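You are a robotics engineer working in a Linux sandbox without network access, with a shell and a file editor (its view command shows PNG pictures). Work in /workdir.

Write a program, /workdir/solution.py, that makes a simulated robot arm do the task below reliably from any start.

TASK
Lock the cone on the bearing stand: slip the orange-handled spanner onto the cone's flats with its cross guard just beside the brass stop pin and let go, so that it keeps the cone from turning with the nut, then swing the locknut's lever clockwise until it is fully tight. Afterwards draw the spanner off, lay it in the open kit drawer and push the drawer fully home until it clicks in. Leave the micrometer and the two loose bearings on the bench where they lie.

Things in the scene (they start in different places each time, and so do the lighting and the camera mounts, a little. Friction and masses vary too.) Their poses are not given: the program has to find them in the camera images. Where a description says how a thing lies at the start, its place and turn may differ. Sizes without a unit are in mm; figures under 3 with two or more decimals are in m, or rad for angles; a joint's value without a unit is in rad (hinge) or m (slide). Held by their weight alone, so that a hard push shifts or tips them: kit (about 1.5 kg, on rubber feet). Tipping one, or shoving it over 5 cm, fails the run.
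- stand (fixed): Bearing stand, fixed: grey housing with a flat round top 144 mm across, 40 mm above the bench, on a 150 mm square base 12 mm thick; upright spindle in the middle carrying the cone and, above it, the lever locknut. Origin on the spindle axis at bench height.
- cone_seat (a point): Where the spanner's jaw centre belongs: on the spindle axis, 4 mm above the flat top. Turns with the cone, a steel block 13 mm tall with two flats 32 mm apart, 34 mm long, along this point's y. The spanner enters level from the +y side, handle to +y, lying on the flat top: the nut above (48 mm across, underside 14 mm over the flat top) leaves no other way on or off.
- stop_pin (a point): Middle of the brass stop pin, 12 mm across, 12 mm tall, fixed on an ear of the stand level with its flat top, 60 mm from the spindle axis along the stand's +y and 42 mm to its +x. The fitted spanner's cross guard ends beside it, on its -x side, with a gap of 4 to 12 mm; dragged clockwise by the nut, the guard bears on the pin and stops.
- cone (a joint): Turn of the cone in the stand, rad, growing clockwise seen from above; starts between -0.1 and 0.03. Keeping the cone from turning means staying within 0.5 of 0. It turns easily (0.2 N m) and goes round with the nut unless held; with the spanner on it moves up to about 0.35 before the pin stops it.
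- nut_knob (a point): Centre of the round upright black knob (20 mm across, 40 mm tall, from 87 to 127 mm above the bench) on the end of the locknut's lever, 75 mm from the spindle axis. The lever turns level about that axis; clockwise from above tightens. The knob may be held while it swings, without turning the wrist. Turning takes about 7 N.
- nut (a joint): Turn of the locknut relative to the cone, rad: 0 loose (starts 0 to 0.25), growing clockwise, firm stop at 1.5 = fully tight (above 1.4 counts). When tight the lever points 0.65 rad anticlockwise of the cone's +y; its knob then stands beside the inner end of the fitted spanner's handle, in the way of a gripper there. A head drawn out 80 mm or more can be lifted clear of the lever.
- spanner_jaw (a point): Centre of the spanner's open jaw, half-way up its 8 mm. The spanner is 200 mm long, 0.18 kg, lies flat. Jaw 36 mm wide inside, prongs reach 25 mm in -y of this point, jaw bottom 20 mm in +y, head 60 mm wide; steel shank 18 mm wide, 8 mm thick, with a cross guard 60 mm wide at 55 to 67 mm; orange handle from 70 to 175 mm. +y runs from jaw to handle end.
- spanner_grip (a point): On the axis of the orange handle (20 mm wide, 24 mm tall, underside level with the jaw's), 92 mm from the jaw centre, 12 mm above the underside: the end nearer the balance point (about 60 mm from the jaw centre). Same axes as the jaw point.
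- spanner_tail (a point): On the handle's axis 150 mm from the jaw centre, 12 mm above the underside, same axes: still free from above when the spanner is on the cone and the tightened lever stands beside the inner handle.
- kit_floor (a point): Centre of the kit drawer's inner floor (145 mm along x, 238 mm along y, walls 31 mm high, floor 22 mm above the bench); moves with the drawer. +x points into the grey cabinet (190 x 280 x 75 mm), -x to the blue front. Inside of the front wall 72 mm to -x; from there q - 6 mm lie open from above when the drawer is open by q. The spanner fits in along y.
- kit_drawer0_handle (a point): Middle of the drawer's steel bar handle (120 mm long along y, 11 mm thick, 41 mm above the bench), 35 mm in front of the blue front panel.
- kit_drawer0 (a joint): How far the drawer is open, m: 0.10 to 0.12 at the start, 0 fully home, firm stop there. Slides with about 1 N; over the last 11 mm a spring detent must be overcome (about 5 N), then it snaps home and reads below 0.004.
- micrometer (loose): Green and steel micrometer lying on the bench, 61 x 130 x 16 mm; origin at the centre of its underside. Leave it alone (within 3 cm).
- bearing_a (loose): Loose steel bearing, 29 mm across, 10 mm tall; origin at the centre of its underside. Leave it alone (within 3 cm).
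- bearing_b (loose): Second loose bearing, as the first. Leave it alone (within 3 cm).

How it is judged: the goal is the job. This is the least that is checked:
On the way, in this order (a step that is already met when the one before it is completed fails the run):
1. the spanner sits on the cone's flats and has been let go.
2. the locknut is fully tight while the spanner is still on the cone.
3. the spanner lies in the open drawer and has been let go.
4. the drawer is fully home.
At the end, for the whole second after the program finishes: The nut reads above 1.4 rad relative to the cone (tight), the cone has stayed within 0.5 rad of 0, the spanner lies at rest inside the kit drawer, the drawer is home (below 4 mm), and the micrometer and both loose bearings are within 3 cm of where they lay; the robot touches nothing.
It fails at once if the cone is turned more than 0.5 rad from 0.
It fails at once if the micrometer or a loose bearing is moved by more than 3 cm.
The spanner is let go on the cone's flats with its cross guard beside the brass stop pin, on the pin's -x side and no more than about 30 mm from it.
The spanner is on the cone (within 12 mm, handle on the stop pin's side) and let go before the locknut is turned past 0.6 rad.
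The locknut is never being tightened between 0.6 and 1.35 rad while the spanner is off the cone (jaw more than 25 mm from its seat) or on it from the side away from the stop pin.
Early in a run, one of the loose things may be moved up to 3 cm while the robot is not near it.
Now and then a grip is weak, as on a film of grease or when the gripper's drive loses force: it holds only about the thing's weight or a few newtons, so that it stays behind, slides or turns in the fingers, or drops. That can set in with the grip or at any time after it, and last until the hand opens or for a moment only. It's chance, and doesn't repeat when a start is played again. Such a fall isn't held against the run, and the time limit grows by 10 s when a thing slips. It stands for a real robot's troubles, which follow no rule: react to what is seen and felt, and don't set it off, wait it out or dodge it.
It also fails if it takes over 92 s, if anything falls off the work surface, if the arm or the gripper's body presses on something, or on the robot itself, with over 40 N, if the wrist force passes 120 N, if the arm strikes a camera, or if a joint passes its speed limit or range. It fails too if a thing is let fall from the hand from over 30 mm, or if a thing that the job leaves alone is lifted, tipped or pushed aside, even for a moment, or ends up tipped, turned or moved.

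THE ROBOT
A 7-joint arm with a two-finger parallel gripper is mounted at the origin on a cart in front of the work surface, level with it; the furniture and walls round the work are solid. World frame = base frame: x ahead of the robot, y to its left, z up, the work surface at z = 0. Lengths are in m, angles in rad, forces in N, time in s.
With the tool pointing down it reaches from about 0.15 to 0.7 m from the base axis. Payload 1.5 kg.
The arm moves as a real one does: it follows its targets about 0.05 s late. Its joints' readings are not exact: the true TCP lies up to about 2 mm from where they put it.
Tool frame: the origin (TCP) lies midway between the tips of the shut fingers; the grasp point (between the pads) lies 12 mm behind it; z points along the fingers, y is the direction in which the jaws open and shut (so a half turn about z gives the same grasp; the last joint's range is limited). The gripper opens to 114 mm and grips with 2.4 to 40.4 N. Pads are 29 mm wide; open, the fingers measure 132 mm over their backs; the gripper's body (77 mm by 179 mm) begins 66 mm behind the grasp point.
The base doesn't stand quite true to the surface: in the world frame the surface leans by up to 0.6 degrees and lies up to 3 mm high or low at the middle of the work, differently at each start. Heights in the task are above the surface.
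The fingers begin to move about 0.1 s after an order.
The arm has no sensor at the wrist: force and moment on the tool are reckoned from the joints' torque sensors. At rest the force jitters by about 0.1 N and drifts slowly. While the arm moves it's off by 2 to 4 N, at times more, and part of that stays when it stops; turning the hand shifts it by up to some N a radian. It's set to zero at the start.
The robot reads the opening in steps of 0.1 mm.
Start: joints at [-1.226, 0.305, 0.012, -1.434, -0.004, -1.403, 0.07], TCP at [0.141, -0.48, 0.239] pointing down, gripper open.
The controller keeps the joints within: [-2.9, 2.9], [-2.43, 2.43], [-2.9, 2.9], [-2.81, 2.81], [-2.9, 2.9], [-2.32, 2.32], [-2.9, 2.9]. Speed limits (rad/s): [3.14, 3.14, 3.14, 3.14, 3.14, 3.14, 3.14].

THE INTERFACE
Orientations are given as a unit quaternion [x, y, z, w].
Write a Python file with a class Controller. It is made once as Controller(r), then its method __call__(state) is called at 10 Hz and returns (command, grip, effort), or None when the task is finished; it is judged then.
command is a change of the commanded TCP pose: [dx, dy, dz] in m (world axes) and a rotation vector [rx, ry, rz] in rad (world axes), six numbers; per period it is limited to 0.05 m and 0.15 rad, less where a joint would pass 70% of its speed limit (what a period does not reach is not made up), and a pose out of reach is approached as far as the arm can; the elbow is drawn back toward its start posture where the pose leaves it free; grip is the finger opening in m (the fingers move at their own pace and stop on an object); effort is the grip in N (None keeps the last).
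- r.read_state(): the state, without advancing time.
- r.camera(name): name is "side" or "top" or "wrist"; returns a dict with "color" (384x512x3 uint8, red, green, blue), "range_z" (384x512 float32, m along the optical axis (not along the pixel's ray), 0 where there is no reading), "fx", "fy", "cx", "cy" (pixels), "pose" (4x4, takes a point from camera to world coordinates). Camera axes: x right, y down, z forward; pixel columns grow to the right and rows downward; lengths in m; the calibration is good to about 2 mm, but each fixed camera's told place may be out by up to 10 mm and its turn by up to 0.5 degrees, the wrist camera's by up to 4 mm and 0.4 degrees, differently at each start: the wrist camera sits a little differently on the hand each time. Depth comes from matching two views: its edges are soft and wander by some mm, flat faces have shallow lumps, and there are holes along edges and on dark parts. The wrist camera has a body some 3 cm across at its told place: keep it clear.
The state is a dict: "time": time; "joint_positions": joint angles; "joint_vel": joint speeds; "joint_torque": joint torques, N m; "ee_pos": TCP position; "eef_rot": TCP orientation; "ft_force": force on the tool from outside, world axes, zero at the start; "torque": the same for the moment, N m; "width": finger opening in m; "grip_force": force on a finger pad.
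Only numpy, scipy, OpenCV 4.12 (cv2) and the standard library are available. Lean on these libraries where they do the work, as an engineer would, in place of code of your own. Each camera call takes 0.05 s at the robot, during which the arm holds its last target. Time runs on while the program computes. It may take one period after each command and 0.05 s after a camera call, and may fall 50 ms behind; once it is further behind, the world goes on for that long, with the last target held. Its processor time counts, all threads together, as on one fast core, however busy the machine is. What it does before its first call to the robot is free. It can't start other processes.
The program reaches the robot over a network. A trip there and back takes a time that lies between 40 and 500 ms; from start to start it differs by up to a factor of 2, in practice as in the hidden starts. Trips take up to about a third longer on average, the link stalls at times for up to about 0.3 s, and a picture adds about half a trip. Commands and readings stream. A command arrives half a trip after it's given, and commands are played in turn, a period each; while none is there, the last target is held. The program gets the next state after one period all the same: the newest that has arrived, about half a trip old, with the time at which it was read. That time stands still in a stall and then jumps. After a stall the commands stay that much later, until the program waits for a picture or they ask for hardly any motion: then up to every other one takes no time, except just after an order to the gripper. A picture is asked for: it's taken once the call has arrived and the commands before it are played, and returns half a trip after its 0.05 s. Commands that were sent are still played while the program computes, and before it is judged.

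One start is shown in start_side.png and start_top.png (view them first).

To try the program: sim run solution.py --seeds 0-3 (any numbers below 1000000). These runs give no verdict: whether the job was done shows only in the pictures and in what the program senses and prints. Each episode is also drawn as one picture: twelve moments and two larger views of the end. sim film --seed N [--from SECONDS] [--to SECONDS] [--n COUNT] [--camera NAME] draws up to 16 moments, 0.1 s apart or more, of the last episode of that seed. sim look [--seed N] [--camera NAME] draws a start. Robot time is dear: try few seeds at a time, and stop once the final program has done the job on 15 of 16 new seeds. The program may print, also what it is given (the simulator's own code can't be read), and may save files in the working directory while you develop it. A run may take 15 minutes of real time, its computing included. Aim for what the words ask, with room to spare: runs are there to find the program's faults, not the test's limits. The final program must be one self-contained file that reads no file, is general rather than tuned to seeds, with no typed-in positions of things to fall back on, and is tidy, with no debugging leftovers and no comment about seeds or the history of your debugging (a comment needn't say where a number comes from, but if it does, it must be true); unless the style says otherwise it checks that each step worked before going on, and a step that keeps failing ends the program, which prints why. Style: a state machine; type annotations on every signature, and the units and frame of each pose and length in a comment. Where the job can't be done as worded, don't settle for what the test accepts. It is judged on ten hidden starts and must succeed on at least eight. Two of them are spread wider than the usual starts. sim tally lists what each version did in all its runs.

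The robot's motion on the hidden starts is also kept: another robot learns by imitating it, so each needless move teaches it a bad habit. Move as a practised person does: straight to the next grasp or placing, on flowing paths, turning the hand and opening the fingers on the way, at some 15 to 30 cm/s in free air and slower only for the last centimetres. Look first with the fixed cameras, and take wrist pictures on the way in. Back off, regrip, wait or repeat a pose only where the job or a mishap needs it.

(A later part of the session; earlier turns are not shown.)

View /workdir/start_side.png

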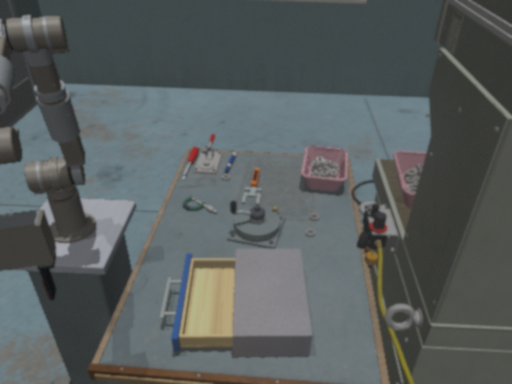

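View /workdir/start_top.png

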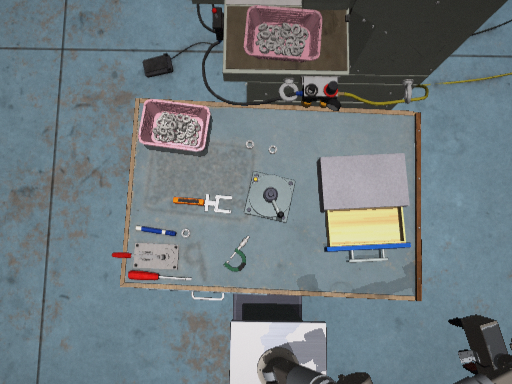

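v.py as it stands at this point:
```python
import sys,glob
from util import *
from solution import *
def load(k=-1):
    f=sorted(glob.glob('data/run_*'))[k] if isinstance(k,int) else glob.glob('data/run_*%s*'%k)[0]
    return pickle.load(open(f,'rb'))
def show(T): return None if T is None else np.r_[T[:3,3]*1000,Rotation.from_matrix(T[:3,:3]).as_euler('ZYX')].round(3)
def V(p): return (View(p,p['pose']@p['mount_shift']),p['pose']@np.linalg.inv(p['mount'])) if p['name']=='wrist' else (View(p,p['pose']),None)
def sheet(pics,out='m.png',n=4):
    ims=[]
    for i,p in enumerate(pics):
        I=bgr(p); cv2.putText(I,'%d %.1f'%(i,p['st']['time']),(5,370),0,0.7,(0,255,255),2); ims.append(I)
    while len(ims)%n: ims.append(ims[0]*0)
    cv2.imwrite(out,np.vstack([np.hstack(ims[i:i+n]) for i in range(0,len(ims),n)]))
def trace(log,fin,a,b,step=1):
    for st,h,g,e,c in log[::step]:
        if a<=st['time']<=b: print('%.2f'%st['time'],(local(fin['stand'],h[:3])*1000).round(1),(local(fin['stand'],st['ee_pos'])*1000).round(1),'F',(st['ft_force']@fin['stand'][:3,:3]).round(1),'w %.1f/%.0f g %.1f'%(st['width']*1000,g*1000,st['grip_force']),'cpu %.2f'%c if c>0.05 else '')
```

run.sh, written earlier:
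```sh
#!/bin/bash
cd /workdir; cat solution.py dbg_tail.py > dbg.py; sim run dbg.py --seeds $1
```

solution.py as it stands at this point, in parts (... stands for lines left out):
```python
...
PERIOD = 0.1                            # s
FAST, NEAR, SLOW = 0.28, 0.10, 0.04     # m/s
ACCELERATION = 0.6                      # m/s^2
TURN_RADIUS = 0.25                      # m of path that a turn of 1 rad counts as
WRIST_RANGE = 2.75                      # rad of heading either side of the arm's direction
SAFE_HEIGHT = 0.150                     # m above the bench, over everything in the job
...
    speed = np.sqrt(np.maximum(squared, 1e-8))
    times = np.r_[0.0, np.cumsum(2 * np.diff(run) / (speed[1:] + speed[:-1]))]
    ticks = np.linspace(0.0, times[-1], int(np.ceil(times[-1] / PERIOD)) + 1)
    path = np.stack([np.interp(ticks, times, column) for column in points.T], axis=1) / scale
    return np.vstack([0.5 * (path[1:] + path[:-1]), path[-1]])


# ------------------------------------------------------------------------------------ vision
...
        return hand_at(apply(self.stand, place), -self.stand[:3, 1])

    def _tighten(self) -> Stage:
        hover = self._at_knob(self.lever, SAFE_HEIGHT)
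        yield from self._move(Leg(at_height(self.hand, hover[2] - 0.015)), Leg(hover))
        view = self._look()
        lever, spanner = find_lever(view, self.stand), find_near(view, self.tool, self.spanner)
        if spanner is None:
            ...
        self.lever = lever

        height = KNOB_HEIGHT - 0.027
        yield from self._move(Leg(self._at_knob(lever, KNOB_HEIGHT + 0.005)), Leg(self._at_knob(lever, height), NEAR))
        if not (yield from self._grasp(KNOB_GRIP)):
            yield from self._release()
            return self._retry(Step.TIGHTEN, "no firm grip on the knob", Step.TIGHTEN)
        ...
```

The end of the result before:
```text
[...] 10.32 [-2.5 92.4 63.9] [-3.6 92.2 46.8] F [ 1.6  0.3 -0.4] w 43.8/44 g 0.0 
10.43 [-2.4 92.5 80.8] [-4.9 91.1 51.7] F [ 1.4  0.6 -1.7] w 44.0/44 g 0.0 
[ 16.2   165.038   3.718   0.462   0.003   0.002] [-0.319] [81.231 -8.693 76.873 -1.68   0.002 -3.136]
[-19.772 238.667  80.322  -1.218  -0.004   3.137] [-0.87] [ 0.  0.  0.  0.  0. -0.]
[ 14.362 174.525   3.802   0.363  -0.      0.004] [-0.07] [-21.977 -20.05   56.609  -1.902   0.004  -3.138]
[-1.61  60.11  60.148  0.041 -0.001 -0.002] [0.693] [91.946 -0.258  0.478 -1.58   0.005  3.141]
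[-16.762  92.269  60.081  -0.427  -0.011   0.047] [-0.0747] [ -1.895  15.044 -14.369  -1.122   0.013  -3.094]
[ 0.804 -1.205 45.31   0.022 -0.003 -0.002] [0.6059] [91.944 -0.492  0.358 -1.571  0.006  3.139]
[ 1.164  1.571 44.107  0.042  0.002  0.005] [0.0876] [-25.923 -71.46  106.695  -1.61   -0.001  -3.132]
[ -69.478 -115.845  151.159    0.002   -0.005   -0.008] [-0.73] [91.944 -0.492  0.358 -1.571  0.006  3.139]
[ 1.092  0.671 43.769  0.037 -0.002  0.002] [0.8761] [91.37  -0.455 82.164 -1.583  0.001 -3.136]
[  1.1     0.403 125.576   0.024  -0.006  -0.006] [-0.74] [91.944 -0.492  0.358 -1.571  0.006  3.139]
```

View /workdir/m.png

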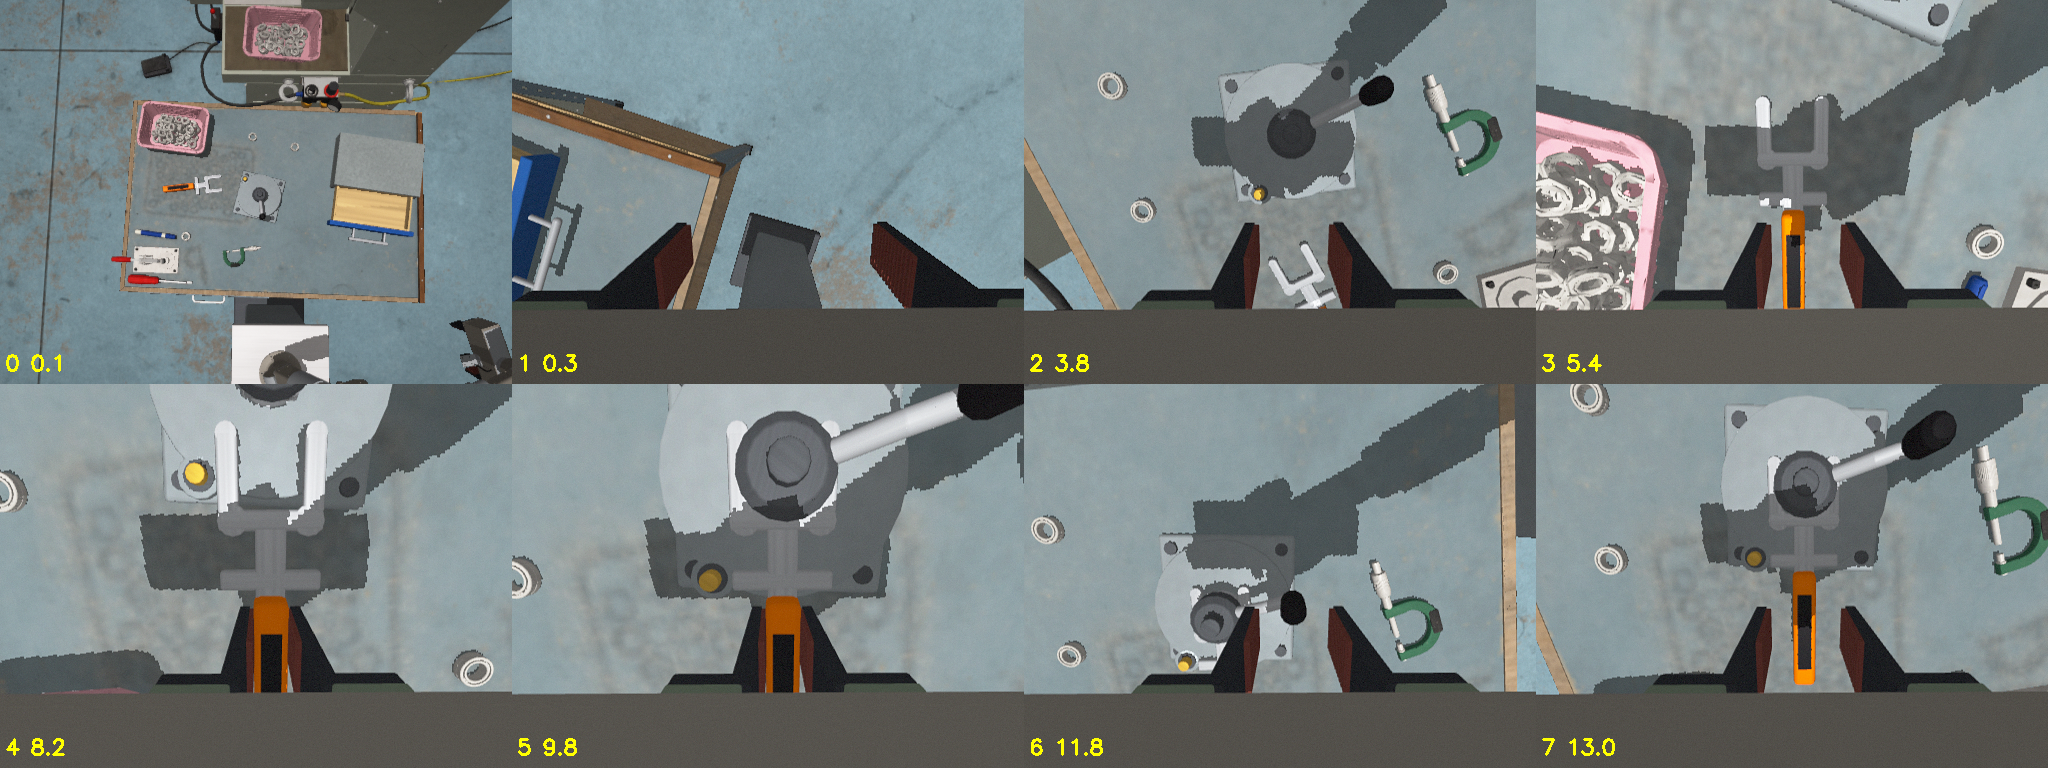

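```bash
cd /workdir; python - <<'E'
s=open('solution.py').read()
s=s.replace("""    path = np.stack([np.interp(ticks, times, column) for column in points.T], axis=1) / scale
    return np.vstack([0.5 * (path[1:] + path[:-1]), path[-1]])
""","""    strides = np.convolve(np.diff(np.interp(ticks, times, run)), SMOOTHING)
    return np.stack([np.interp(np.cumsum(strides), run, column) for column in points.T], axis=1) / scale
""")
s=s.replace("""TURN_RADIUS = 0.25 ""","""SMOOTHING = (0.2, 0.3, 0.3, 0.2)        # eases the speed so that the arm does not ring
TURN_RADIUS = 0.25 """)
s=s.replace("""        hover = self._at_knob(self.lever, SAFE_HEIGHT)
        yield from self._move(Leg(at_height(self.hand, hover[2] - 0.015)), Leg(hover))
""","""        lookout = hand_at(apply(self.stand, [0.0, 0.055, SAFE_HEIGHT]), -self.stand[:3, 1])
        yield from self._move(Leg(at_height(self.hand, lookout[2] - 0.015)), Leg(lookout))
""")
s=s.replace("""        yield from self._move(Leg(self._at_knob(lever, KNOB_HEIGHT + 0.005)), Leg(self._at_knob(lever, height), NEAR))
""","""        yield from self._move(Leg(self._at_knob(lever, SAFE_HEIGHT), blend=0.02), Leg(self._at_knob(lever, height), NEAR))
""")
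open('solution.py','w').write(s)
E
./run.sh 0;python -c "
from v import *
log,pics,fin=load(); sheet(pics[2:]); trace(log,fin,8,40)
"
```

View /workdir/m.png

```text
seed 0: ran (34.13 s, 0.15 s of it while the program computed)
  peaks (forces smoothed over 0.04 s; joint_speed as a share of its limit): {'wrist_N': 22.36, 'joint_speed': 0.41}
  printed:
      0.0 s  SURVEY
      4.0 s  FETCH
      7.3 s  FIT
     11.2 s  TIGHTEN
     16.9 s  FETCH
     19.7 s  DRAW_OFF
     21.6 s  STOW
     28.1 s  CLOSE
     32.8 s  DONE
    saved run_1799221606.27.pkl shift [ 0.0018 -0.0013  0.0044] drawer -0.0006 lever 0.372
seed 0 drawn, picture: /workdir/pics/film_4_0.png
1 run
8.05 [-12.8 217.1  55.3] [-16.7 249.3  40.5] F [ 0.9  2.1 -2.6] w 19.9/0 g 40.0 
8.14 [-10.5 199.   59.5] [-15.6 235.5  48.1] F [-0.4  1.3 -2.5] w 19.9/0 g 40.0 
8.25 [ -8.4 181.9  60.2] [-13.3 217.4  56.1] F [-0.4  0.  -1.9] w 19.9/0 g 40.0 
8.34 [ -6.7 168.4  60.4] [-10.7 200.3  60.4] F [ 0.3  0.1 -2.5] w 19.9/0 g 40.0 
8.44 [ -5.6 159.3  60.5] [ -8.4 181.8  61.5] F [ 0.4  0.6 -2.7] w 19.9/0 g 40.0 
8.55 [ -4.9 154.4  60.5] [ -5.9 163.6  61.2] F [-0.  -0.4 -2.3] w 19.9/0 g 40.0 
8.65 [ -4.7 152.3  60.5] [ -4.7 155.8  60.9] F [ 0.8 -0.1 -1.7] w 19.9/0 g 40.0 
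8.74 [ -4.6 151.9  60.6] [ -5.5 153.7  60.5] F [ 1.3  1.  -3. ] w 19.9/0 g 40.0 
8.84 [ -5.6 152.4  59.9] [ -5.6 152.4  60.4] F [ 1.   0.8 -2.6] w 19.9/0 g 40.0 cpu 0.05
9.06 [ -5.5 151.9  58.6] [ -5.5 153.3  60.2] F [-0.4 -1.  -2.8] w 19.9/0 g 40.0 
9.17 [ -5.2 150.9  55.9] [ -5.4 153.9  60. ] F [ 0.8  0.1 -2.5] w 19.9/0 g 40.0 
9.27 [ -4.7 149.5  52.1] [ -5.9 153.3  60.3] F [ 0.7  0.6 -0.8] w 19.9/0 g 40.0 
9.38 [ -4.2 147.   48.2] [ -6.4 150.5  58.4] F [ 0.9  0.1 -2.7] w 19.9/0 g 40.0 
9.45 [ -3.9 140.8  47.3] [ -5.3 149.2  55.2] F [ 0.8 -0.4 -2.1] w 19.9/0 g 40.0 
9.57 [ -3.7 135.2  47.3] [ -4.7 147.3  49.2] F [ 0.3 -0.3 -2.1] w 19.9/0 g 40.0 
9.67 [ -3.5 130.5  47.3] [ -4.2 145.6  48.6] F [ 0.4 -1.3 -0.1] w 19.9/0 g 40.0 
9.78 [ -3.4 126.5  47.3] [ -4.  137.4  45. ] F [ 1.  -1.3 -3.4] w 19.9/0 g 40.0 
9.86 [ -3.2 122.4  47.3] [ -3.3 132.3  44.6] F [ 0.5  0.8 -2.2] w 19.9/0 g 40.0 
9.97 [ -3.  117.8  47.2] [ -3.  126.4  45.3] F [ 0.8 -1.4 -2.6] w 19.9/0 g 40.0 
10.07 [ -2.9 112.7  47.1] [ -2.9 122.5  46.1] F [ 1.3  1.4 -3.4] w 19.9/0 g 40.0 
10.18 [ -2.7 107.3  47. ] [ -3.1 118.7  46.7] F [ 2.1 -0.5 -3.6] w 19.9/0 g 40.0 
10.27 [ -2.5 101.8  46.9] [ -3.1 114.4  47. ] F [ 1.7 -1.1 -3.1] w 19.9/0 g 40.0 
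10.37 [-2.3 97.1 46.8] [ -2.7 108.6  47.1] F [ 0.5  0.1 -2.2] w 19.9/0 g 40.0 
10.47 [-2.2 93.8 46.3] [ -2.4 102.9  47.1] F [ 1.9  1.5 -3.4] w 19.9/0 g 40.0 
10.57 [-2.1 92.1 45.9] [-2.1 97.4 47. ] F [ 1.3  0.2 -2.5] w 19.9/0 g 40.0 
10.68 [-2.1 91.7 45.8] [-1.7 93.5 46.6] F [ 1.4 -0.1 -3. ] w 19.9/0 g 40.0 
10.77 [-2.1 91.7 45.8] [-1.4 90.9 46.1] F [ 0.3  0.4 -2.6] w 19.9/44 g 40.0 
11.03 [-2.1 91.7 45.8] [-1.4 90.2 45.8] F [ 1.7  0.  -3.8] w 19.9/44 g 40.0 
11.12 [-2.1 91.7 45.8] [-1.8 91.1 46.3] F [ 0.7 -1.2 -1.3] w 22.9/44 g 0.0 
11.22 [-2.1 91.7 46.3] [-2.  91.8 46.6] F [ 0.3 -0.8 -2.4] w 32.1/44 g 0.0 
11.32 [-2.1 91.7 48.7] [-1.7 91.1 46.6] F [ 0.1 -1.  -1.9] w 41.7/44 g 0.0 
11.43 [-2.1 91.7 54.5] [-2.  91.2 46.7] F [ 0.8 -0.5 -2.5] w 43.8/44 g 0.0 
11.52 [-2.1 91.8 65. ] [-3.1 90.9 48.1] F [ 1.7  0.1 -1.5] w 44.0/44 g 0.0 
11.62 [-2.1 91.8 79.9] [-4.4 90.8 53.5] F [ 0.4 -0.1 -2.1] w 44.0/44 g 0.0 
11.72 [-2.  91.9 96.8] [-3.6 91.2 63.7] F [ 2.8  0.2 -1.5] w 44.0/44 g 0.0 
11.82 [ -2.   92.  113.4] [-2.9 91.3 78.9] F [ 0.9  0.3 -1.5] w 44.0/44 g 0.0 
11.92 [ -1.8  89.2 128.2] [-2.6 91.4 96. ] F [ 1.8  1.  -0.9] w 44.0/44 g 0.0 
12.03 [ -1.4  80.8 138.5] [ -2.4  91.6 114.1] F [ 1.4 -0.4 -1.6] w 44.0/44 g 0.0 
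12.12 [ -0.8  70.5 143.6] [ -2.1  89.  128.8] F [ 1.9  0.2 -1.7] w 44.0/44 g 0.0 
12.22 [ -0.4  62.4 147. ] [ -0.7  81.1 140.3] F [ 1.3  0.8 -0. ] w 44.0/44 g 0.0 
12.32 [ -0.1  57.5 149. ] [  0.5  71.  145.9] F [ 1.2  1.2 -0.4] w 44.0/44 g 0.0 
12.43 [ -0.   55.5 149.8] [  0.5  58.4 148.5] F [ 1.9  0.1 -1.1] w 44.0/44 g 0.0 
12.53 [  0.  55. 150.] [  1.3  52.5 150. ] F [ 1.3 -0.7 -0.7] w 44.0/44 g 0.0 
12.62 [ -0.8  54.3 150. ] [  0.6  53.9 150.2] F [ 1.1  0.3 -1.4] w 44.0/44 g 0.0 
12.83 [ -2.4  52.5 150. ] [ -0.8  55.8 149.9] F [ 2.7 -0.1 -0.2] w 44.0/44 g 0.0 
12.94 [ -6.4  48.  150. ] [ -0.9  55.9 149.8] F [ 2.  -1.4 -0.4] w 44.0/44 g 0.0 
13.04 [-13.5  39.9 150. ] [ -2.1  55.  149.7] F [ 2.4 -0.3 -0.6] w 44.0/44 g 0.0 
13.14 [-23.9  28.  150. ] [ -7.   50.2 149.8] F [ 2.  -0.9 -0.6] w 44.0/44 g 0.0 
13.25 [-36.1  14.2 150. ] [-13.4  41.5 149.8] F [ 1.   0.3 -2.2] w 44.0/44 g 0.0 
13.35 [-48.1   0.6 150. ] [-23.9  29.2 150. ] F [ 2.4  0.6 -0.2] w 44.0/44 g 0.0 
13.45 [-58.6 -11.3 150. ] [-36.   15.1 150.3] F [1.2 0.3 0.2] w 44.0/44 g 0.0 
13.55 [-66.7 -20.6 145.9] [-49.2   0.6 150.6] F [ 1.1 -0.6 -1.1] w 44.0/44 g 0.0 
13.65 [-70.3 -24.7 135.9] [-59.3 -11.4 150.5] F [ 0.6 -0.4 -1. ] w 44.0/44 g 0.0 
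13.75 [-70.7 -25.1 125.3] [-67.3 -20.8 146.5] F [1.3 0.  0.4] w 44.0/44 g 0.0 
13.84 [-70.7 -25.1 115.7] [-69.4 -25.2 137.8] F [ 1.1 -0.2 -0.5] w 44.0/44 g 0.0 
13.95 [-70.7 -25.1 108. ] [-69.2 -26.7 128.3] F [-0.4  0.2  0.7] w 44.0/44 g 0.0 
14.05 [-70.7 -25.1 102.9] [-69.5 -25.4 118. ] F [ 1.2  0.6 -0.2] w 44.0/44 g 0.0 
14.15 [-70.7 -25.1 100.5] [-70.9 -24.5 109.4] F [ 1.1  0.1 -0.8] w 44.0/44 g 0.0 
14.24 [-70.7 -25.1 100. ] [-70.5 -24.7 104.1] F [ 0.9 -0.8 -0. ] w 44.0/44 g 0.0 
14.34 [-70.7 -25.1 100. ] [-70.5 -24.8 101.1] F [ 1.4 -0.8 -0.9] w 44.0/0 g 0.0 
14.44 [-70.7 -25.1 100. ] [-70.3 -24.8 100.3] F [ 1.8 -1.  -0.4] w 44.0/0 g 0.0 
14.54 [-70.7 -25.1 100. ] [-70.3 -24.7 100.2] F [ 1.2 -1.1 -0.2] w 42.1/0 g 0.0 
14.63 [-70.7 -25.1 100. ] [-70.3 -24.7 100.1] F [ 1.3 -1.3 -0.6] w 33.6/0 g 0.0 
14.75 [-70.7 -25.1 100. ] [-70.5 -24.8 100.1] F [ 1.8 -0.4  0.6] w 20.6/0 g 1.5 
14.84 [-70.8 -24.6 100. ] [-71.1 -24.8 100. ] F [ 0.1 -0.1  2. ] w 19.5/0 g 30.0 
14.95 [-71.6 -22.1 100. ] [-71.1 -24.8 100. ] F [ 0.4 -0.3  1.5] w 19.5/0 g 30.0 
15.05 [-73.1 -16.5 100. ] [-71.1 -24.8 100. ] F [-0.1 -0.8  2. ] w 19.5/0 g 30.0 
15.15 [-74.6  -7.5 100. ] [-71.2 -24.7 100. ] F [-1.  -2.3  1.9] w 19.5/0 g 30.0 
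15.25 [-74.9   3.6 100. ] [-71.3 -24.4  99.9] F [ 0.1 -2.6  2.4] w 19.5/0 g 30.0 
15.34 [-73.4  15.2 100. ] [-72.4 -20.9 100. ] F [-0.3 -8.5  2.8] w 19.4/0 g 30.0 
15.44 [-70.1  26.5 100. ] [-73.5 -16.2  99.9] F [ -3.1 -12.4   5.7] w 19.4/0 g 30.0 
15.54 [-65.1  37.1 100. ] [-75.2  -4.7  99.5] F [ -6.8 -11.2   8.4] w 19.4/0 g 30.0 
15.64 [-58.5  46.8 100. ] [-75.4   6.   99.3] F [ -9.  -10.2  10.6] w 19.5/0 g 29.9 
15.75 [-50.9  55.  100. ] [-73.6  22.1  99.1] F [-13.8  -9.7  13.5] w 19.5/0 g 29.9 
15.85 [-43.6  60.9 100. ] [-69.   37.7  99. ] F [-15.1  -6.8  13.7] w 19.5/0 g 29.8 
15.95 [-37.7  64.8 100. ] [-62.1  52.4  98.7] F [-12.   -5.8  12.1] w 19.5/0 g 29.9 
16.05 [-33.5  67.  100. ] [-56.1  60.8  98.7] F [-14.4  -3.4  12.4] w 19.5/0 g 29.8 
16.14 [-31.   68.3 100. ] [-50.8  67.1  98.8] F [-12.6  -2.8  11.3] w 19.5/0 g 29.9 
16.25 [-29.5  68.9 100. ] [-47.   71.   98.7] F [-13.   -2.6  12.8] w 19.5/0 g 29.9 
16.35 [-29.1  69.1 100. ] [-44.9  73.   98.7] F [-14.7  -3.2  11.9] w 19.5/0 g 29.9 
16.40 [-29.1  69.1 100. ] [-44.2  73.6  98.7] F [-13.5  -2.5  10.2] w 19.5/0 g 29.9 
16.54 [-29.1  69.1 100. ] [-43.3  74.4  98.7] F [-11.4  -1.   10.3] w 19.5/0 g 29.9 
16.64 [-29.1  69.1 100. ] [-43.3  74.4  98.7] F [-11.8  -0.8  10.1] w 19.5/44 g 29.9 
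16.73 [-29.1  69.1 100. ] [-43.3  74.4  98.7] F [-11.9  -0.8  10.2] w 19.5/44 g 29.9 
16.85 [-29.1  69.1 100. ] [-40.4  76.5  98.8] F [-7.5  1.5  8. ] w 21.3/44 g 4.4 
16.94 [-28.8  69.6 100. ] [-35.7  76.6  99. ] F [-2.  -0.5  1.2] w 30.0/44 g 1.4 
17.05 [-27.6  71.6 100.2] [-31.   75.4  98.5] F [0.9 1.3 0.8] w 41.1/44 g 0.0 
17.15 [-24.7  76.4 100.5] [-29.4  73.8  98.8] F [ 0.3 -0.  -0.8] w 43.7/44 g 0.0 
17.25 [-19.3  85.2 101.1] [-28.8  72.7  99.2] F [-0.9 -1.5 -1.5] w 44.0/44 g 0.4 
17.35 [-11.8  97.6 102. ] [-28.3  73.   98.8] F [-4.6 -4.2  0.4] w 44.1/44 g 2.8 
17.44 [ -3.6 111.2 103. ] [-22.2  77.   98.9] F [-5.1 -6.3 -1.8] w 44.1/44 g 2.5 
17.54 [  3.9 123.6 103.9] [-14.4  81.6  99.1] F [-7.  -7.1 -2.8] w 44.1/44 g 3.6 
17.65 [  9.2 132.4 104.5] [-10.7  86.   97.7] F [-13.9 -16.1  -2.1] w 44.2/44 g 7.0 
17.75 [ 12.2 137.2 104.8] [ 11.9 117.1 102.8] F [4.3 0.8 1.5] w 44.1/44 g 0.0 
17.84 [ 13.4 139.2 105. ] [ 11.6 131.9 103.8] F [ 0.3  1.2 -1.1] w 44.0/44 g 0.0 
17.94 [ 13.7 139.7 105. ] [ 14.1 134.4 104.7] F [ 2.4 -0.9  0.4] w 44.0/44 g 0.0 
18.05 [ 15.6 139.5 104.6] [ 15.4 137.9 104.8] F [2.2 0.2 0.3] w 44.0/44 g 0.0 cpu 0.05
18.33 [ 15.5 139.5 102.1] [ 13.4 138.6 105.1] F [ 2.2 -2.5 -1.2] w 44.0/44 g 0.0 
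18.38 [ 15.4 139.4  96.1] [ 13.7 139.  105. ] F [ 2.  -1.5 -0.1] w 44.0/44 g 0.0 
18.53 [ 15.1 139.2  86.1] [ 14.5 140.5 103.1] F [ 2.2 -0.6  1.2] w 44.0/44 g 0.0 
18.62 [ 14.9 139.   73.8] [ 15.4 141.2 100.1] F [ 0.1  1.2 -1. ] w 44.0/44 g 0.0 
18.72 [ 14.8 138.9  61.9] [ 15.1 141.4  91.5] F [-0.  -1.4 -0.2] w 44.0/44 g 0.0 
18.82 [ 14.8 138.8  52.8] [ 13.9 140.5  77.8] F [ 0.6  0.2 -0.2] w 44.0/44 g 0.0 
18.93 [ 14.8 138.8  47.6] [ 13.4 139.2  65.1] F [ 2.2 -0.2 -0.2] w 44.0/44 g 0.0 
19.02 [ 14.8 138.8  45.1] [ 13.1 138.6  54.8] F [ 3.1 -0.1  0.2] w 44.0/44 g 0.0 
19.12 [ 14.8 138.8  44.6] [ 12.9 138.7  48.4] F [1.  0.2 0. ] w 44.0/44 g 0.0 
19.23 [ 14.8 138.8  44.6] [ 13.  138.8  45.5] F [ 1.8  0.9 -0.2] w 44.0/0 g 0.0 
19.32 [ 14.8 138.8  44.6] [ 13.2 138.8  44.7] F [ 0.9 -0.3 -0.9] w 44.0/0 g 0.0 
19.43 [ 14.8 138.8  44.6] [ 13.4 138.7  44.6] F [ 0.9 -0.6 -1.4] w 43.1/0 g 0.0 
19.52 [ 14.8 138.8  44.6] [ 13.5 138.6  44.6] F [ 1.3 -0.3 -1.1] w 35.3/0 g 0.0 
19.62 [ 14.8 138.8  44.6] [ 13.5 138.5  44.5] F [ 1.8  0.6 -0.5] w 24.4/0 g 0.0 
19.73 [ 14.6 139.1  44.6] [ 14.6 138.4  44.6] F [1.1 0.1 1.1] w 19.9/0 g 40.0 
19.82 [ 14.  140.1  44.7] [ 14.5 138.5  44.6] F [ 1.9 -1.3  0.3] w 19.9/0 g 40.0 
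19.93 [ 13.1 141.8  44.9] [ 14.6 138.5  44.6] F [ 1.7 -0.5  1.1] w 19.9/0 g 40.0 
20.02 [ 11.8 144.1  45.2] [ 14.5 138.5  44.5] F [ 2.  -0.3  1.6] w 19.9/0 g 40.0 
20.12 [ 10.4 146.5  45.5] [ 14.4 138.5  44.5] F [ 2.1 -0.4  2.4] w 19.9/0 g 40.0 
20.22 [  8.9 149.2  45.8] [ 13.1 138.6  44.3] F [ 2.2 -2.8  0.8] w 19.9/0 g 40.0 
20.32 [  7.4 152.9  46.2] [ 11.4 138.9  43.9] F [ 2.6 -2.5  1.1] w 19.9/0 g 40.0 
20.43 [  6.2 158.6  46.5] [  9.4 140.2  43.6] F [ 3.8 -4.8  0.5] w 19.9/0 g 40.0 
20.52 [  6.1 166.7  46.7] [  7.9 143.9  43.6] F [ 2.1 -4.8  2.7] w 19.9/0 g 40.0 
20.63 [  6.5 177.2  46.9] [  4.5 156.   44.8] F [ 2.2 -2.1 -2.2] w 19.9/0 g 40.0 
20.72 [  7.  190.5  48.1] [  2.9 170.5  47.1] F [ 4.4  0.9 -0.7] w 19.9/0 g 40.0 
20.82 [  7.5 205.4  50.7] [ -3.4 183.1  47.5] F [ 1.4 -0.4 -1.8] w 19.9/0 g 40.0 
20.93 [  8.1 219.8  53.3] [  0.7 194.4  47.8] F [ 0.5 -0.6 -3.3] w 19.9/0 g 40.0 
21.03 [  8.5 230.7  55.3] [  3.4 205.9  50.2] F [ 2.2 -1.6 -3.7] w 19.9/0 g 40.0 
21.13 [  8.7 236.8  56.4] [  3.2 222.   52.8] F [ 2.2 -1.2 -2.5] w 19.9/0 g 40.0 
21.23 [  8.8 239.3  56.9] [  1.1 236.7  54.8] F [ 1.4 -1.8 -2.7] w 19.9/0 g 40.0 
21.33 [  8.8 239.8  57. ] [  0.9 243.4  56. ] F [-0.1 -0.  -1.4] w 19.9/0 g 40.0 
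21.43 [  8.8 239.8  57.6] [  3.7 243.5  56.8] F [ 1.2  1.4 -3.7] w 19.9/0 g 40.0 
21.73 [  8.8 239.9  60.1] [  5.7 242.   56.9] F [ 1.   0.1 -3.3] w 19.9/0 g 40.0 
21.84 [  8.8 239.9  66.4] [  6.6 240.7  57.4] F [ 1.1  1.  -2.6] w 19.9/0 g 40.0 
21.93 [  8.9 239.9  77.7] [  6.8 240.1  58.7] F [ 1.1  0.2 -2. ] w 19.9/0 g 40.0 
22.03 [  8.9 240.   93.2] [  6.6 239.2  62.2] F [ 0.8  1.  -3.6] w 19.9/0 g 40.0 
22.14 [  8.9 240.1 110.6] [  7.2 238.   74.4] F [ 2.1 -0.5 -3.6] w 19.9/0 g 40.0 
22.15 [  9.  238.7 128. ] [  7.3 238.   75.8] F [ 1.7  0.4 -3.3] w 19.9/0 g 40.0 
22.15 [  9.6 230.1 141.7] [  7.3 238.   75.8] F [ 1.7  0.4 -3.3] w 19.9/0 g 40.0 
22.44 [ 10.6 214.7 147.5] [  7.2 239.4  94.6] F [ 2.  -0.3 -5.1] w 19.9/0 g 40.0 
22.54 [ 11.7 196.  148. ] [  5.2 238.3 110.4] F [ 1.  -0.6 -3.7] w 19.9/0 g 40.0 
22.63 [ 13.1 174.2 148.1] [  7.3 238.4 127.4] F [ 2.4  1.  -2.3] w 19.9/0 g 40.0 
22.74 [ 14.6 149.4 148.2] [  7.8 228.7 142.6] F [ 0.5  1.1 -1.8] w 19.9/0 g 40.0 
22.83 [ 16.2 122.7 148.4] [  9.6 215.  149.6] F [ 0.1  0.5 -1.8] w 19.9/0 g 40.0 
22.94 [ 17.9  95.6 148.5] [ 11.2 193.8 150. ] F [ 2.4  0.5 -1.7] w 19.9/0 g 40.0 
23.04 [ 19.6  68.4 148.6] [ 12.6 171.2 149.8] F [ 1.  -0.3 -2.5] w 19.9/0 g 40.0 
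23.12 [ 21.3  41.3 148.8] [ 14.  150.1 150. ] F [ 1.1  0.8 -2.2] w 19.9/0 g 40.0 
23.24 [ 22.9  14.1 148.9] [ 16.2 118.6 150.4] F [ 0.6 -0.4 -2. ] w 19.9/0 g 40.0 
23.34 [ 24.6 -13.  149.1] [ 18.1  91.2 150.7] F [ 0.5  1.  -2.9] w 19.9/0 g 40.0 
23.44 [ 26.3 -40.1 149.2] [ 19.9  64.  150.9] F [ 1.2  0.4 -2.8] w 19.9/0 g 40.0 
23.54 [ 27.9 -67.3 148.6] [ 21.6  36.8 151.1] F [ 1.8 -0.1 -2.7] w 19.9/0 g 40.0 
23.64 [ 29.6 -94.3 146.5] [ 23.3   9.6 151.3] F [ 0.8 -0.8 -1.6] w 19.9/0 g 40.0 
23.73 [  31.3 -121.2  142.7] [ 24.9 -15.3 151.5] F [ 1.5 -0.1 -3.3] w 19.9/0 g 40.0 
23.81 [  32.9 -148.   138.2] [ 26.3 -35.6 151.6] F [ 2.   1.3 -2.2] w 19.9/0 g 40.0 
23.93 [  34.5 -174.7  133.8] [ 28.3 -67.4 151. ] F [ 1.5  0.3 -2.1] w 19.9/0 g 40.0 
24.02 [  36.2 -201.5  129.3] [ 30.  -94.5 148.9] F [ 1.7  1.5 -2.7] w 19.9/0 g 40.0 
24.06 [  37.8 -227.9  124.8] [  30.5 -103.5  147.8] F [ 0.4 -0.7 -3. ] w 19.9/0 g 40.0 
24.06 [  39.3 -252.7  120.7] [  30.5 -103.5  147.8] F [ 0.4 -0.7 -3. ] w 19.9/0 g 40.0 
24.34 [  40.6 -274.2  117.1] [  35.2 -179.4  138.6] F [ 2.4  0.  -2.5] w 19.9/0 g 40.0 
24.43 [  41.6 -290.8  114.3] [  36.4 -204.1  135.6] F [ 1.  -0.2 -2.1] w 19.9/0 g 40.0 
24.50 [  42.3 -302.   112.4] [  37.  -221.7  132.6] F [ 0.2  0.5 -3.4] w 19.9/0 g 40.0 
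24.62 [  42.7 -308.1  111.4] [  36.3 -253.7  125.7] F [ 1.2 -0.1 -3.1] w 19.9/0 g 40.0 
24.73 [  42.9 -310.7  111. ] [  36.3 -279.6  121.5] F [ 0.3 -1.9 -3.1] w 19.9/0 g 40.0 
24.82 [  42.9 -311.3  110.9] [  37.1 -294.   119. ] F [ 1.3 -0.3 -3.9] w 19.9/0 g 40.0 
24.94 [  41.1 -310.8  110.8] [  39.  -306.7  115.7] F [ 1.3 -0.3 -2.6] w 19.9/0 g 40.0 
25.34 [  41.2 -310.6  108.3] [  41.4 -310.1  111.1] F [ 0.   0.5 -3.4] w 19.9/0 g 40.0 
25.44 [  41.5 -310.   102.3] [  43.8 -308.8  111. ] F [ 0.8  0.6 -2.7] w 19.9/0 g 40.0 
25.53 [  42.1 -309.    91.5] [  44.5 -308.9  109.8] F [-0.1 -0.8 -0.7] w 19.9/0 g 40.0 
25.64 [  42.7 -307.8   77. ] [  43.7 -309.3  102.7] F [ 0.5  0.5 -1. ] w 19.9/0 g 40.0 
25.74 [  43.  -307.2   61.6] [  43.7 -308.8   91.1] F [ 0.5  0.5 -2. ] w 19.9/0 g 40.0 
25.78 [  43.  -307.2   48.3] [  43.7 -308.4   85.1] F [ 0.9  0.1 -0.9] w 19.9/0 g 40.0 
25.78 [  43.  -307.3   38.8] [  43.7 -308.4   85.1] F [ 0.9  0.1 -0.9] w 19.9/0 g 40.0 
26.03 [  43.  -307.3   32.9] [  42.3 -307.5   59.7] F [-0.5  1.6  0.4] w 19.9/0 g 40.0 
26.14 [  43.  -307.3   29.7] [  47.1 -308.2   49.6] F [ 3.7 -1.6 -4.6] w 19.9/0 g 40.0 
26.24 [  43.  -307.3   28.2] [  41.7 -307.5   38.6] F [-0.8 -0.4 -2.4] w 19.9/0 g 40.0 
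26.33 [  43.  -307.3   27.7] [  43.  -308.5   32.8] F [ 0.3 -0.5 -2.4] w 19.9/0 g 40.0 
26.45 [  43.  -307.3   27.7] [  43.2 -308.1   29.1] F [ 1.3 -0.7 -2.4] w 19.9/44 g 40.0 
26.55 [  43.  -307.3   27.7] [  43.3 -307.3   27.7] F [ 0.5 -0.1 -2.7] w 19.9/44 g 40.0 
26.65 [  43.  -307.3   27.7] [  43.5 -307.2   27.3] F [ 0.3 -1.1 -3.2] w 19.9/44 g 40.0 
26.75 [  43.  -307.3   28.1] [  43.9 -307.4   27.6] F [ 2.1 -1.3 -0.6] w 22.3/44 g 0.0 
26.84 [  43.  -307.3   30.2] [  44.2 -307.6   27.5] F [ 1.4 -1.4 -0.3] w 31.2/44 g 0.0 
26.92 [  43.  -307.3   35.4] [  44.1 -307.6   27.4] F [ 0.9 -1.2 -1.2] w 39.4/44 g 0.0 
26.92 [  43.  -307.3   44.8] [  44.1 -307.6   27.4] F [ 0.9 -1.2 -1.2] w 39.4/44 g 0.0 
27.14 [  43.1 -307.2   57.9] [  42.5 -307.5   27.4] F [ 1.3  0.  -0.8] w 44.0/44 g 0.0 
27.24 [  43.1 -307.1   72.4] [  41.6 -307.4   27.7] F [ 1.9  1.1 -1.1] w 44.0/44 g 0.0 
27.34 [  43.1 -307.    85.5] [  40.6 -307.2   33.8] F [ 0.3  0.6 -1.8] w 44.0/44 g 0.0 
27.45 [  43.1 -307.    94.9] [  41.4 -307.4   47.4] F [ 0.9  0.8 -1.5] w 44.0/44 g 0.0 
27.54 [  43.1 -307.   100.1] [  42.7 -307.5   61.6] F [ 0.9  0.6 -0.5] w 44.0/44 g 0.0 
27.63 [  43.1 -307.   102.2] [  43.3 -307.5   75.3] F [ 0.3  0.1 -1.8] w 44.0/44 g 0.0 
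27.74 [  43.1 -307.   102.7] [  43.4 -307.5   88.9] F [ 0.8 -0.3 -1.4] w 44.0/44 g 0.0 
27.84 [  42.7 -307.5  101.8] [  43.4 -307.4   96.9] F [0.5 1.8 0. ] w 44.0/0 g 0.0 
28.23 [  40.4 -308.8  101.5] [  43.2 -307.2  101.9] F [ 0.6 -0.3 -1.1] w 44.0/0 g 0.0 
28.32 [  34.8 -311.9  101. ] [  43.6 -307.8  102.7] F [ 1.4 -0.  -0. ] w 41.5/0 g 0.0 
28.42 [  24.7 -317.5   99.9] [  44.6 -309.1  103.4] F [ 1.1  0.3 -0.5] w 32.6/0 g 0.0 
28.42 [   9.5 -325.9   98.3] [  44.6 -309.1  103.4] F [ 1.1  0.3 -0.5] w 32.6/0 g 0.0 
28.42 [  -9.8 -336.6   96.3] [  44.6 -309.1  103.4] F [ 1.1  0.3 -0.5] w 32.6/0 g 0.0 
28.73 [ -31.1 -348.4   94. ] [  35.9 -314.3  101.8] F [0.9 1.1 0.1] w 1.1/0 g 0.0 
28.82 [ -51.5 -359.7   91.9] [  28.1 -312.7  100.3] F [ 0.8  1.9 -0.3] w 0.4/0 g 0.0 
28.93 [ -69.3 -369.5   90. ] [  14.9 -321.6   98.8] F [ 2.1 -0.4  0.3] w 0.4/0 g 0.0 
29.03 [ -84.  -377.7   85.3] [  -5.5 -333.2   97. ] F [ 0.  -0.9 -0.6] w 0.4/0 g 0.0 
29.13 [ -93.3 -382.8   73.4] [ -26.6 -345.3   95. ] F [ 2.4  0.3 -1. ] w 0.4/0 g 0.0 
29.23 [ -95.8 -384.1   58.3] [ -48.6 -356.9   93. ] F [ 2.1 -0.9 -1.7] w 0.4/0 g 0.0 
29.32 [ -95.8 -384.1   44.5] [ -65.9 -367.2   91.3] F [ 0.6 -0.6  0.4] w 0.4/0 g 0.0 
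29.43 [ -95.1 -384.    32.9] [ -83.1 -377.9   87.1] F [1.9 0.8 0.8] w 0.4/0 g 0.0 
29.52 [ -88.7 -383.4   26.8] [ -90.7 -382.8   78.8] F [-0.2  0.2 -0.4] w 0.4/0 g 0.0 
29.62 [ -80.7 -382.6   26.3] [ -95.3 -385.5   65.7] F [ 1.8 -0.  -1.2] w 0.4/0 g 0.0 
29.73 [ -72.5 -381.8   26.3] [ -96.  -385.6   50.7] F [0.4 1.1 0.1] w 0.4/0 g 0.0 
29.82 [ -63.2 -380.9   26.3] [ -95.3 -385.8   39.6] F [1.4 0.1 0.5] w 0.4/0 g 0.0 
29.93 [ -52.4 -379.8   26.3] [ -93.1 -385.3   29.9] F [ 0.1 -1.4 -0.2] w 0.4/0 g 0.0 
30.02 [ -40.9 -378.7   26.3] [ -84.6 -383.9   26.9] F [ 1.6 -1.1 -0.2] w 0.4/0 g 0.0 
30.12 [ -29.1 -377.6   26.3] [ -76.  -382.8   26.9] F [-1.8  0.6  0.9] w 0.4/0 g 1.2 
30.15 [ -17.4 -376.5   26.3] [ -74.8 -382.8   26.8] F [-2.5  0.2  1.4] w 0.4/0 g 1.1 
30.15 [  -5.7 -375.3   26.4] [ -74.8 -382.8   26.8] F [-2.5  0.2  1.4] w 0.4/0 g 1.1 
30.43 [   5.3 -374.3   26.4] [ -43.9 -380.1   26.5] F [ 0.3 -1.1  0.4] w 0.4/0 g 0.8 
30.52 [  14.7 -373.3   26.4] [ -32.  -379.    26.5] F [-0.5 -2.3 -0.3] w 0.4/0 g 0.7 
30.63 [  22.  -372.7   26.4] [ -19.4 -377.8   26.5] F [-1.9 -0.5 -0.3] w 0.4/0 g 0.7 
30.73 [  27.2 -372.1   26.4] [  -8.6 -376.8   26.4] F [-2.3  0.3 -1. ] w 0.4/0 g 0.7 
30.82 [  31.2 -371.8   26.4] [   2.7 -375.8   26.4] F [-1.1 -1.1  1.6] w 0.4/0 g 0.7 
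30.93 [  33.9 -371.5   26.4] [  12.6 -374.9   26.4] F [-1.2 -1.  -0.1] w 0.4/0 g 0.7 
31.03 [  35.5 -371.3   26.4] [  21.  -373.9   26.5] F [ 0.1 -2.5 -1.4] w 0.4/0 g 0.7 
31.12 [  36.  -371.3   26.4] [  26.2 -372.9   26.5] F [ 0.4 -0.8 -0.1] w 0.4/0 g 0.6 
31.23 [  36.  -371.3   26.4] [  27.2 -372.9   26.5] F [-3.7 -0.6  1.4] w 0.4/0 g 2.8 
31.32 [  35.5 -371.3   26.7] [  27.6 -373.    26.3] F [-6.4  0.8  3.6] w 0.4/0 g 3.9 
31.43 [  33.  -371.6   27.6] [  30.  -373.    25.9] F [-5.6  0.1  2.3] w 0.4/0 g 3.2 
31.53 [  27.8 -372.1   29.7] [  32.6 -372.7   25.8] F [-4.1  0.1  0.4] w 0.4/0 g 1.8 
31.62 [  19.7 -372.8   33.3] [  35.1 -372.3   26. ] F [-1.9 -1.8 -0.4] w 0.4/0 g 0.6 
31.73 [  12.5 -373.5   41.8] [  36.9 -368.9   25.9] F [ 1.3 -1.1 -0.3] w 0.4/0 g 0.1 
31.82 [  11.2 -373.6   55.2] [  35.9 -367.4   27.5] F [ 1.8 -0.1 -0.1] w 0.4/0 g 0.0 
31.82 [  11.2 -373.5   70.3] [  35.9 -367.4   27.5] F [ 1.8 -0.1 -0.1] w 0.4/0 g 0.0 
32.02 [  11.2 -373.4   84.9] [  15.4 -370.1   39.3] F [ 0.9  0.4 -0.2] w 0.4/0 g 0.0 
32.13 [  11.3 -373.3   96.5] [  12.4 -374.3   49.1] F [ 1.9 -0.2 -0.3] w 0.4/0 g 0.0 
32.23 [  11.3 -373.3  103.1] [   7.6 -374.4   63.2] F [ 0.1  0.1 -2.5] w 0.4/0 g 0.0 
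32.33 [  11.3 -373.3  105.8] [  10.3 -374.6   78.7] F [ 1.1 -0.  -1. ] w 0.4/0 g 0.0 
32.42 [  11.3 -373.3  106.4] [  10.3 -373.6   91. ] F [ 0.7 -1.2 -2.5] w 0.4/0 g 0.0 
32.53 [  10.9 -373.2  106.3] [  10.3 -372.9  100.9] F [ 1.7 -0.5 -1. ] w 0.4/0 g 0.0
```

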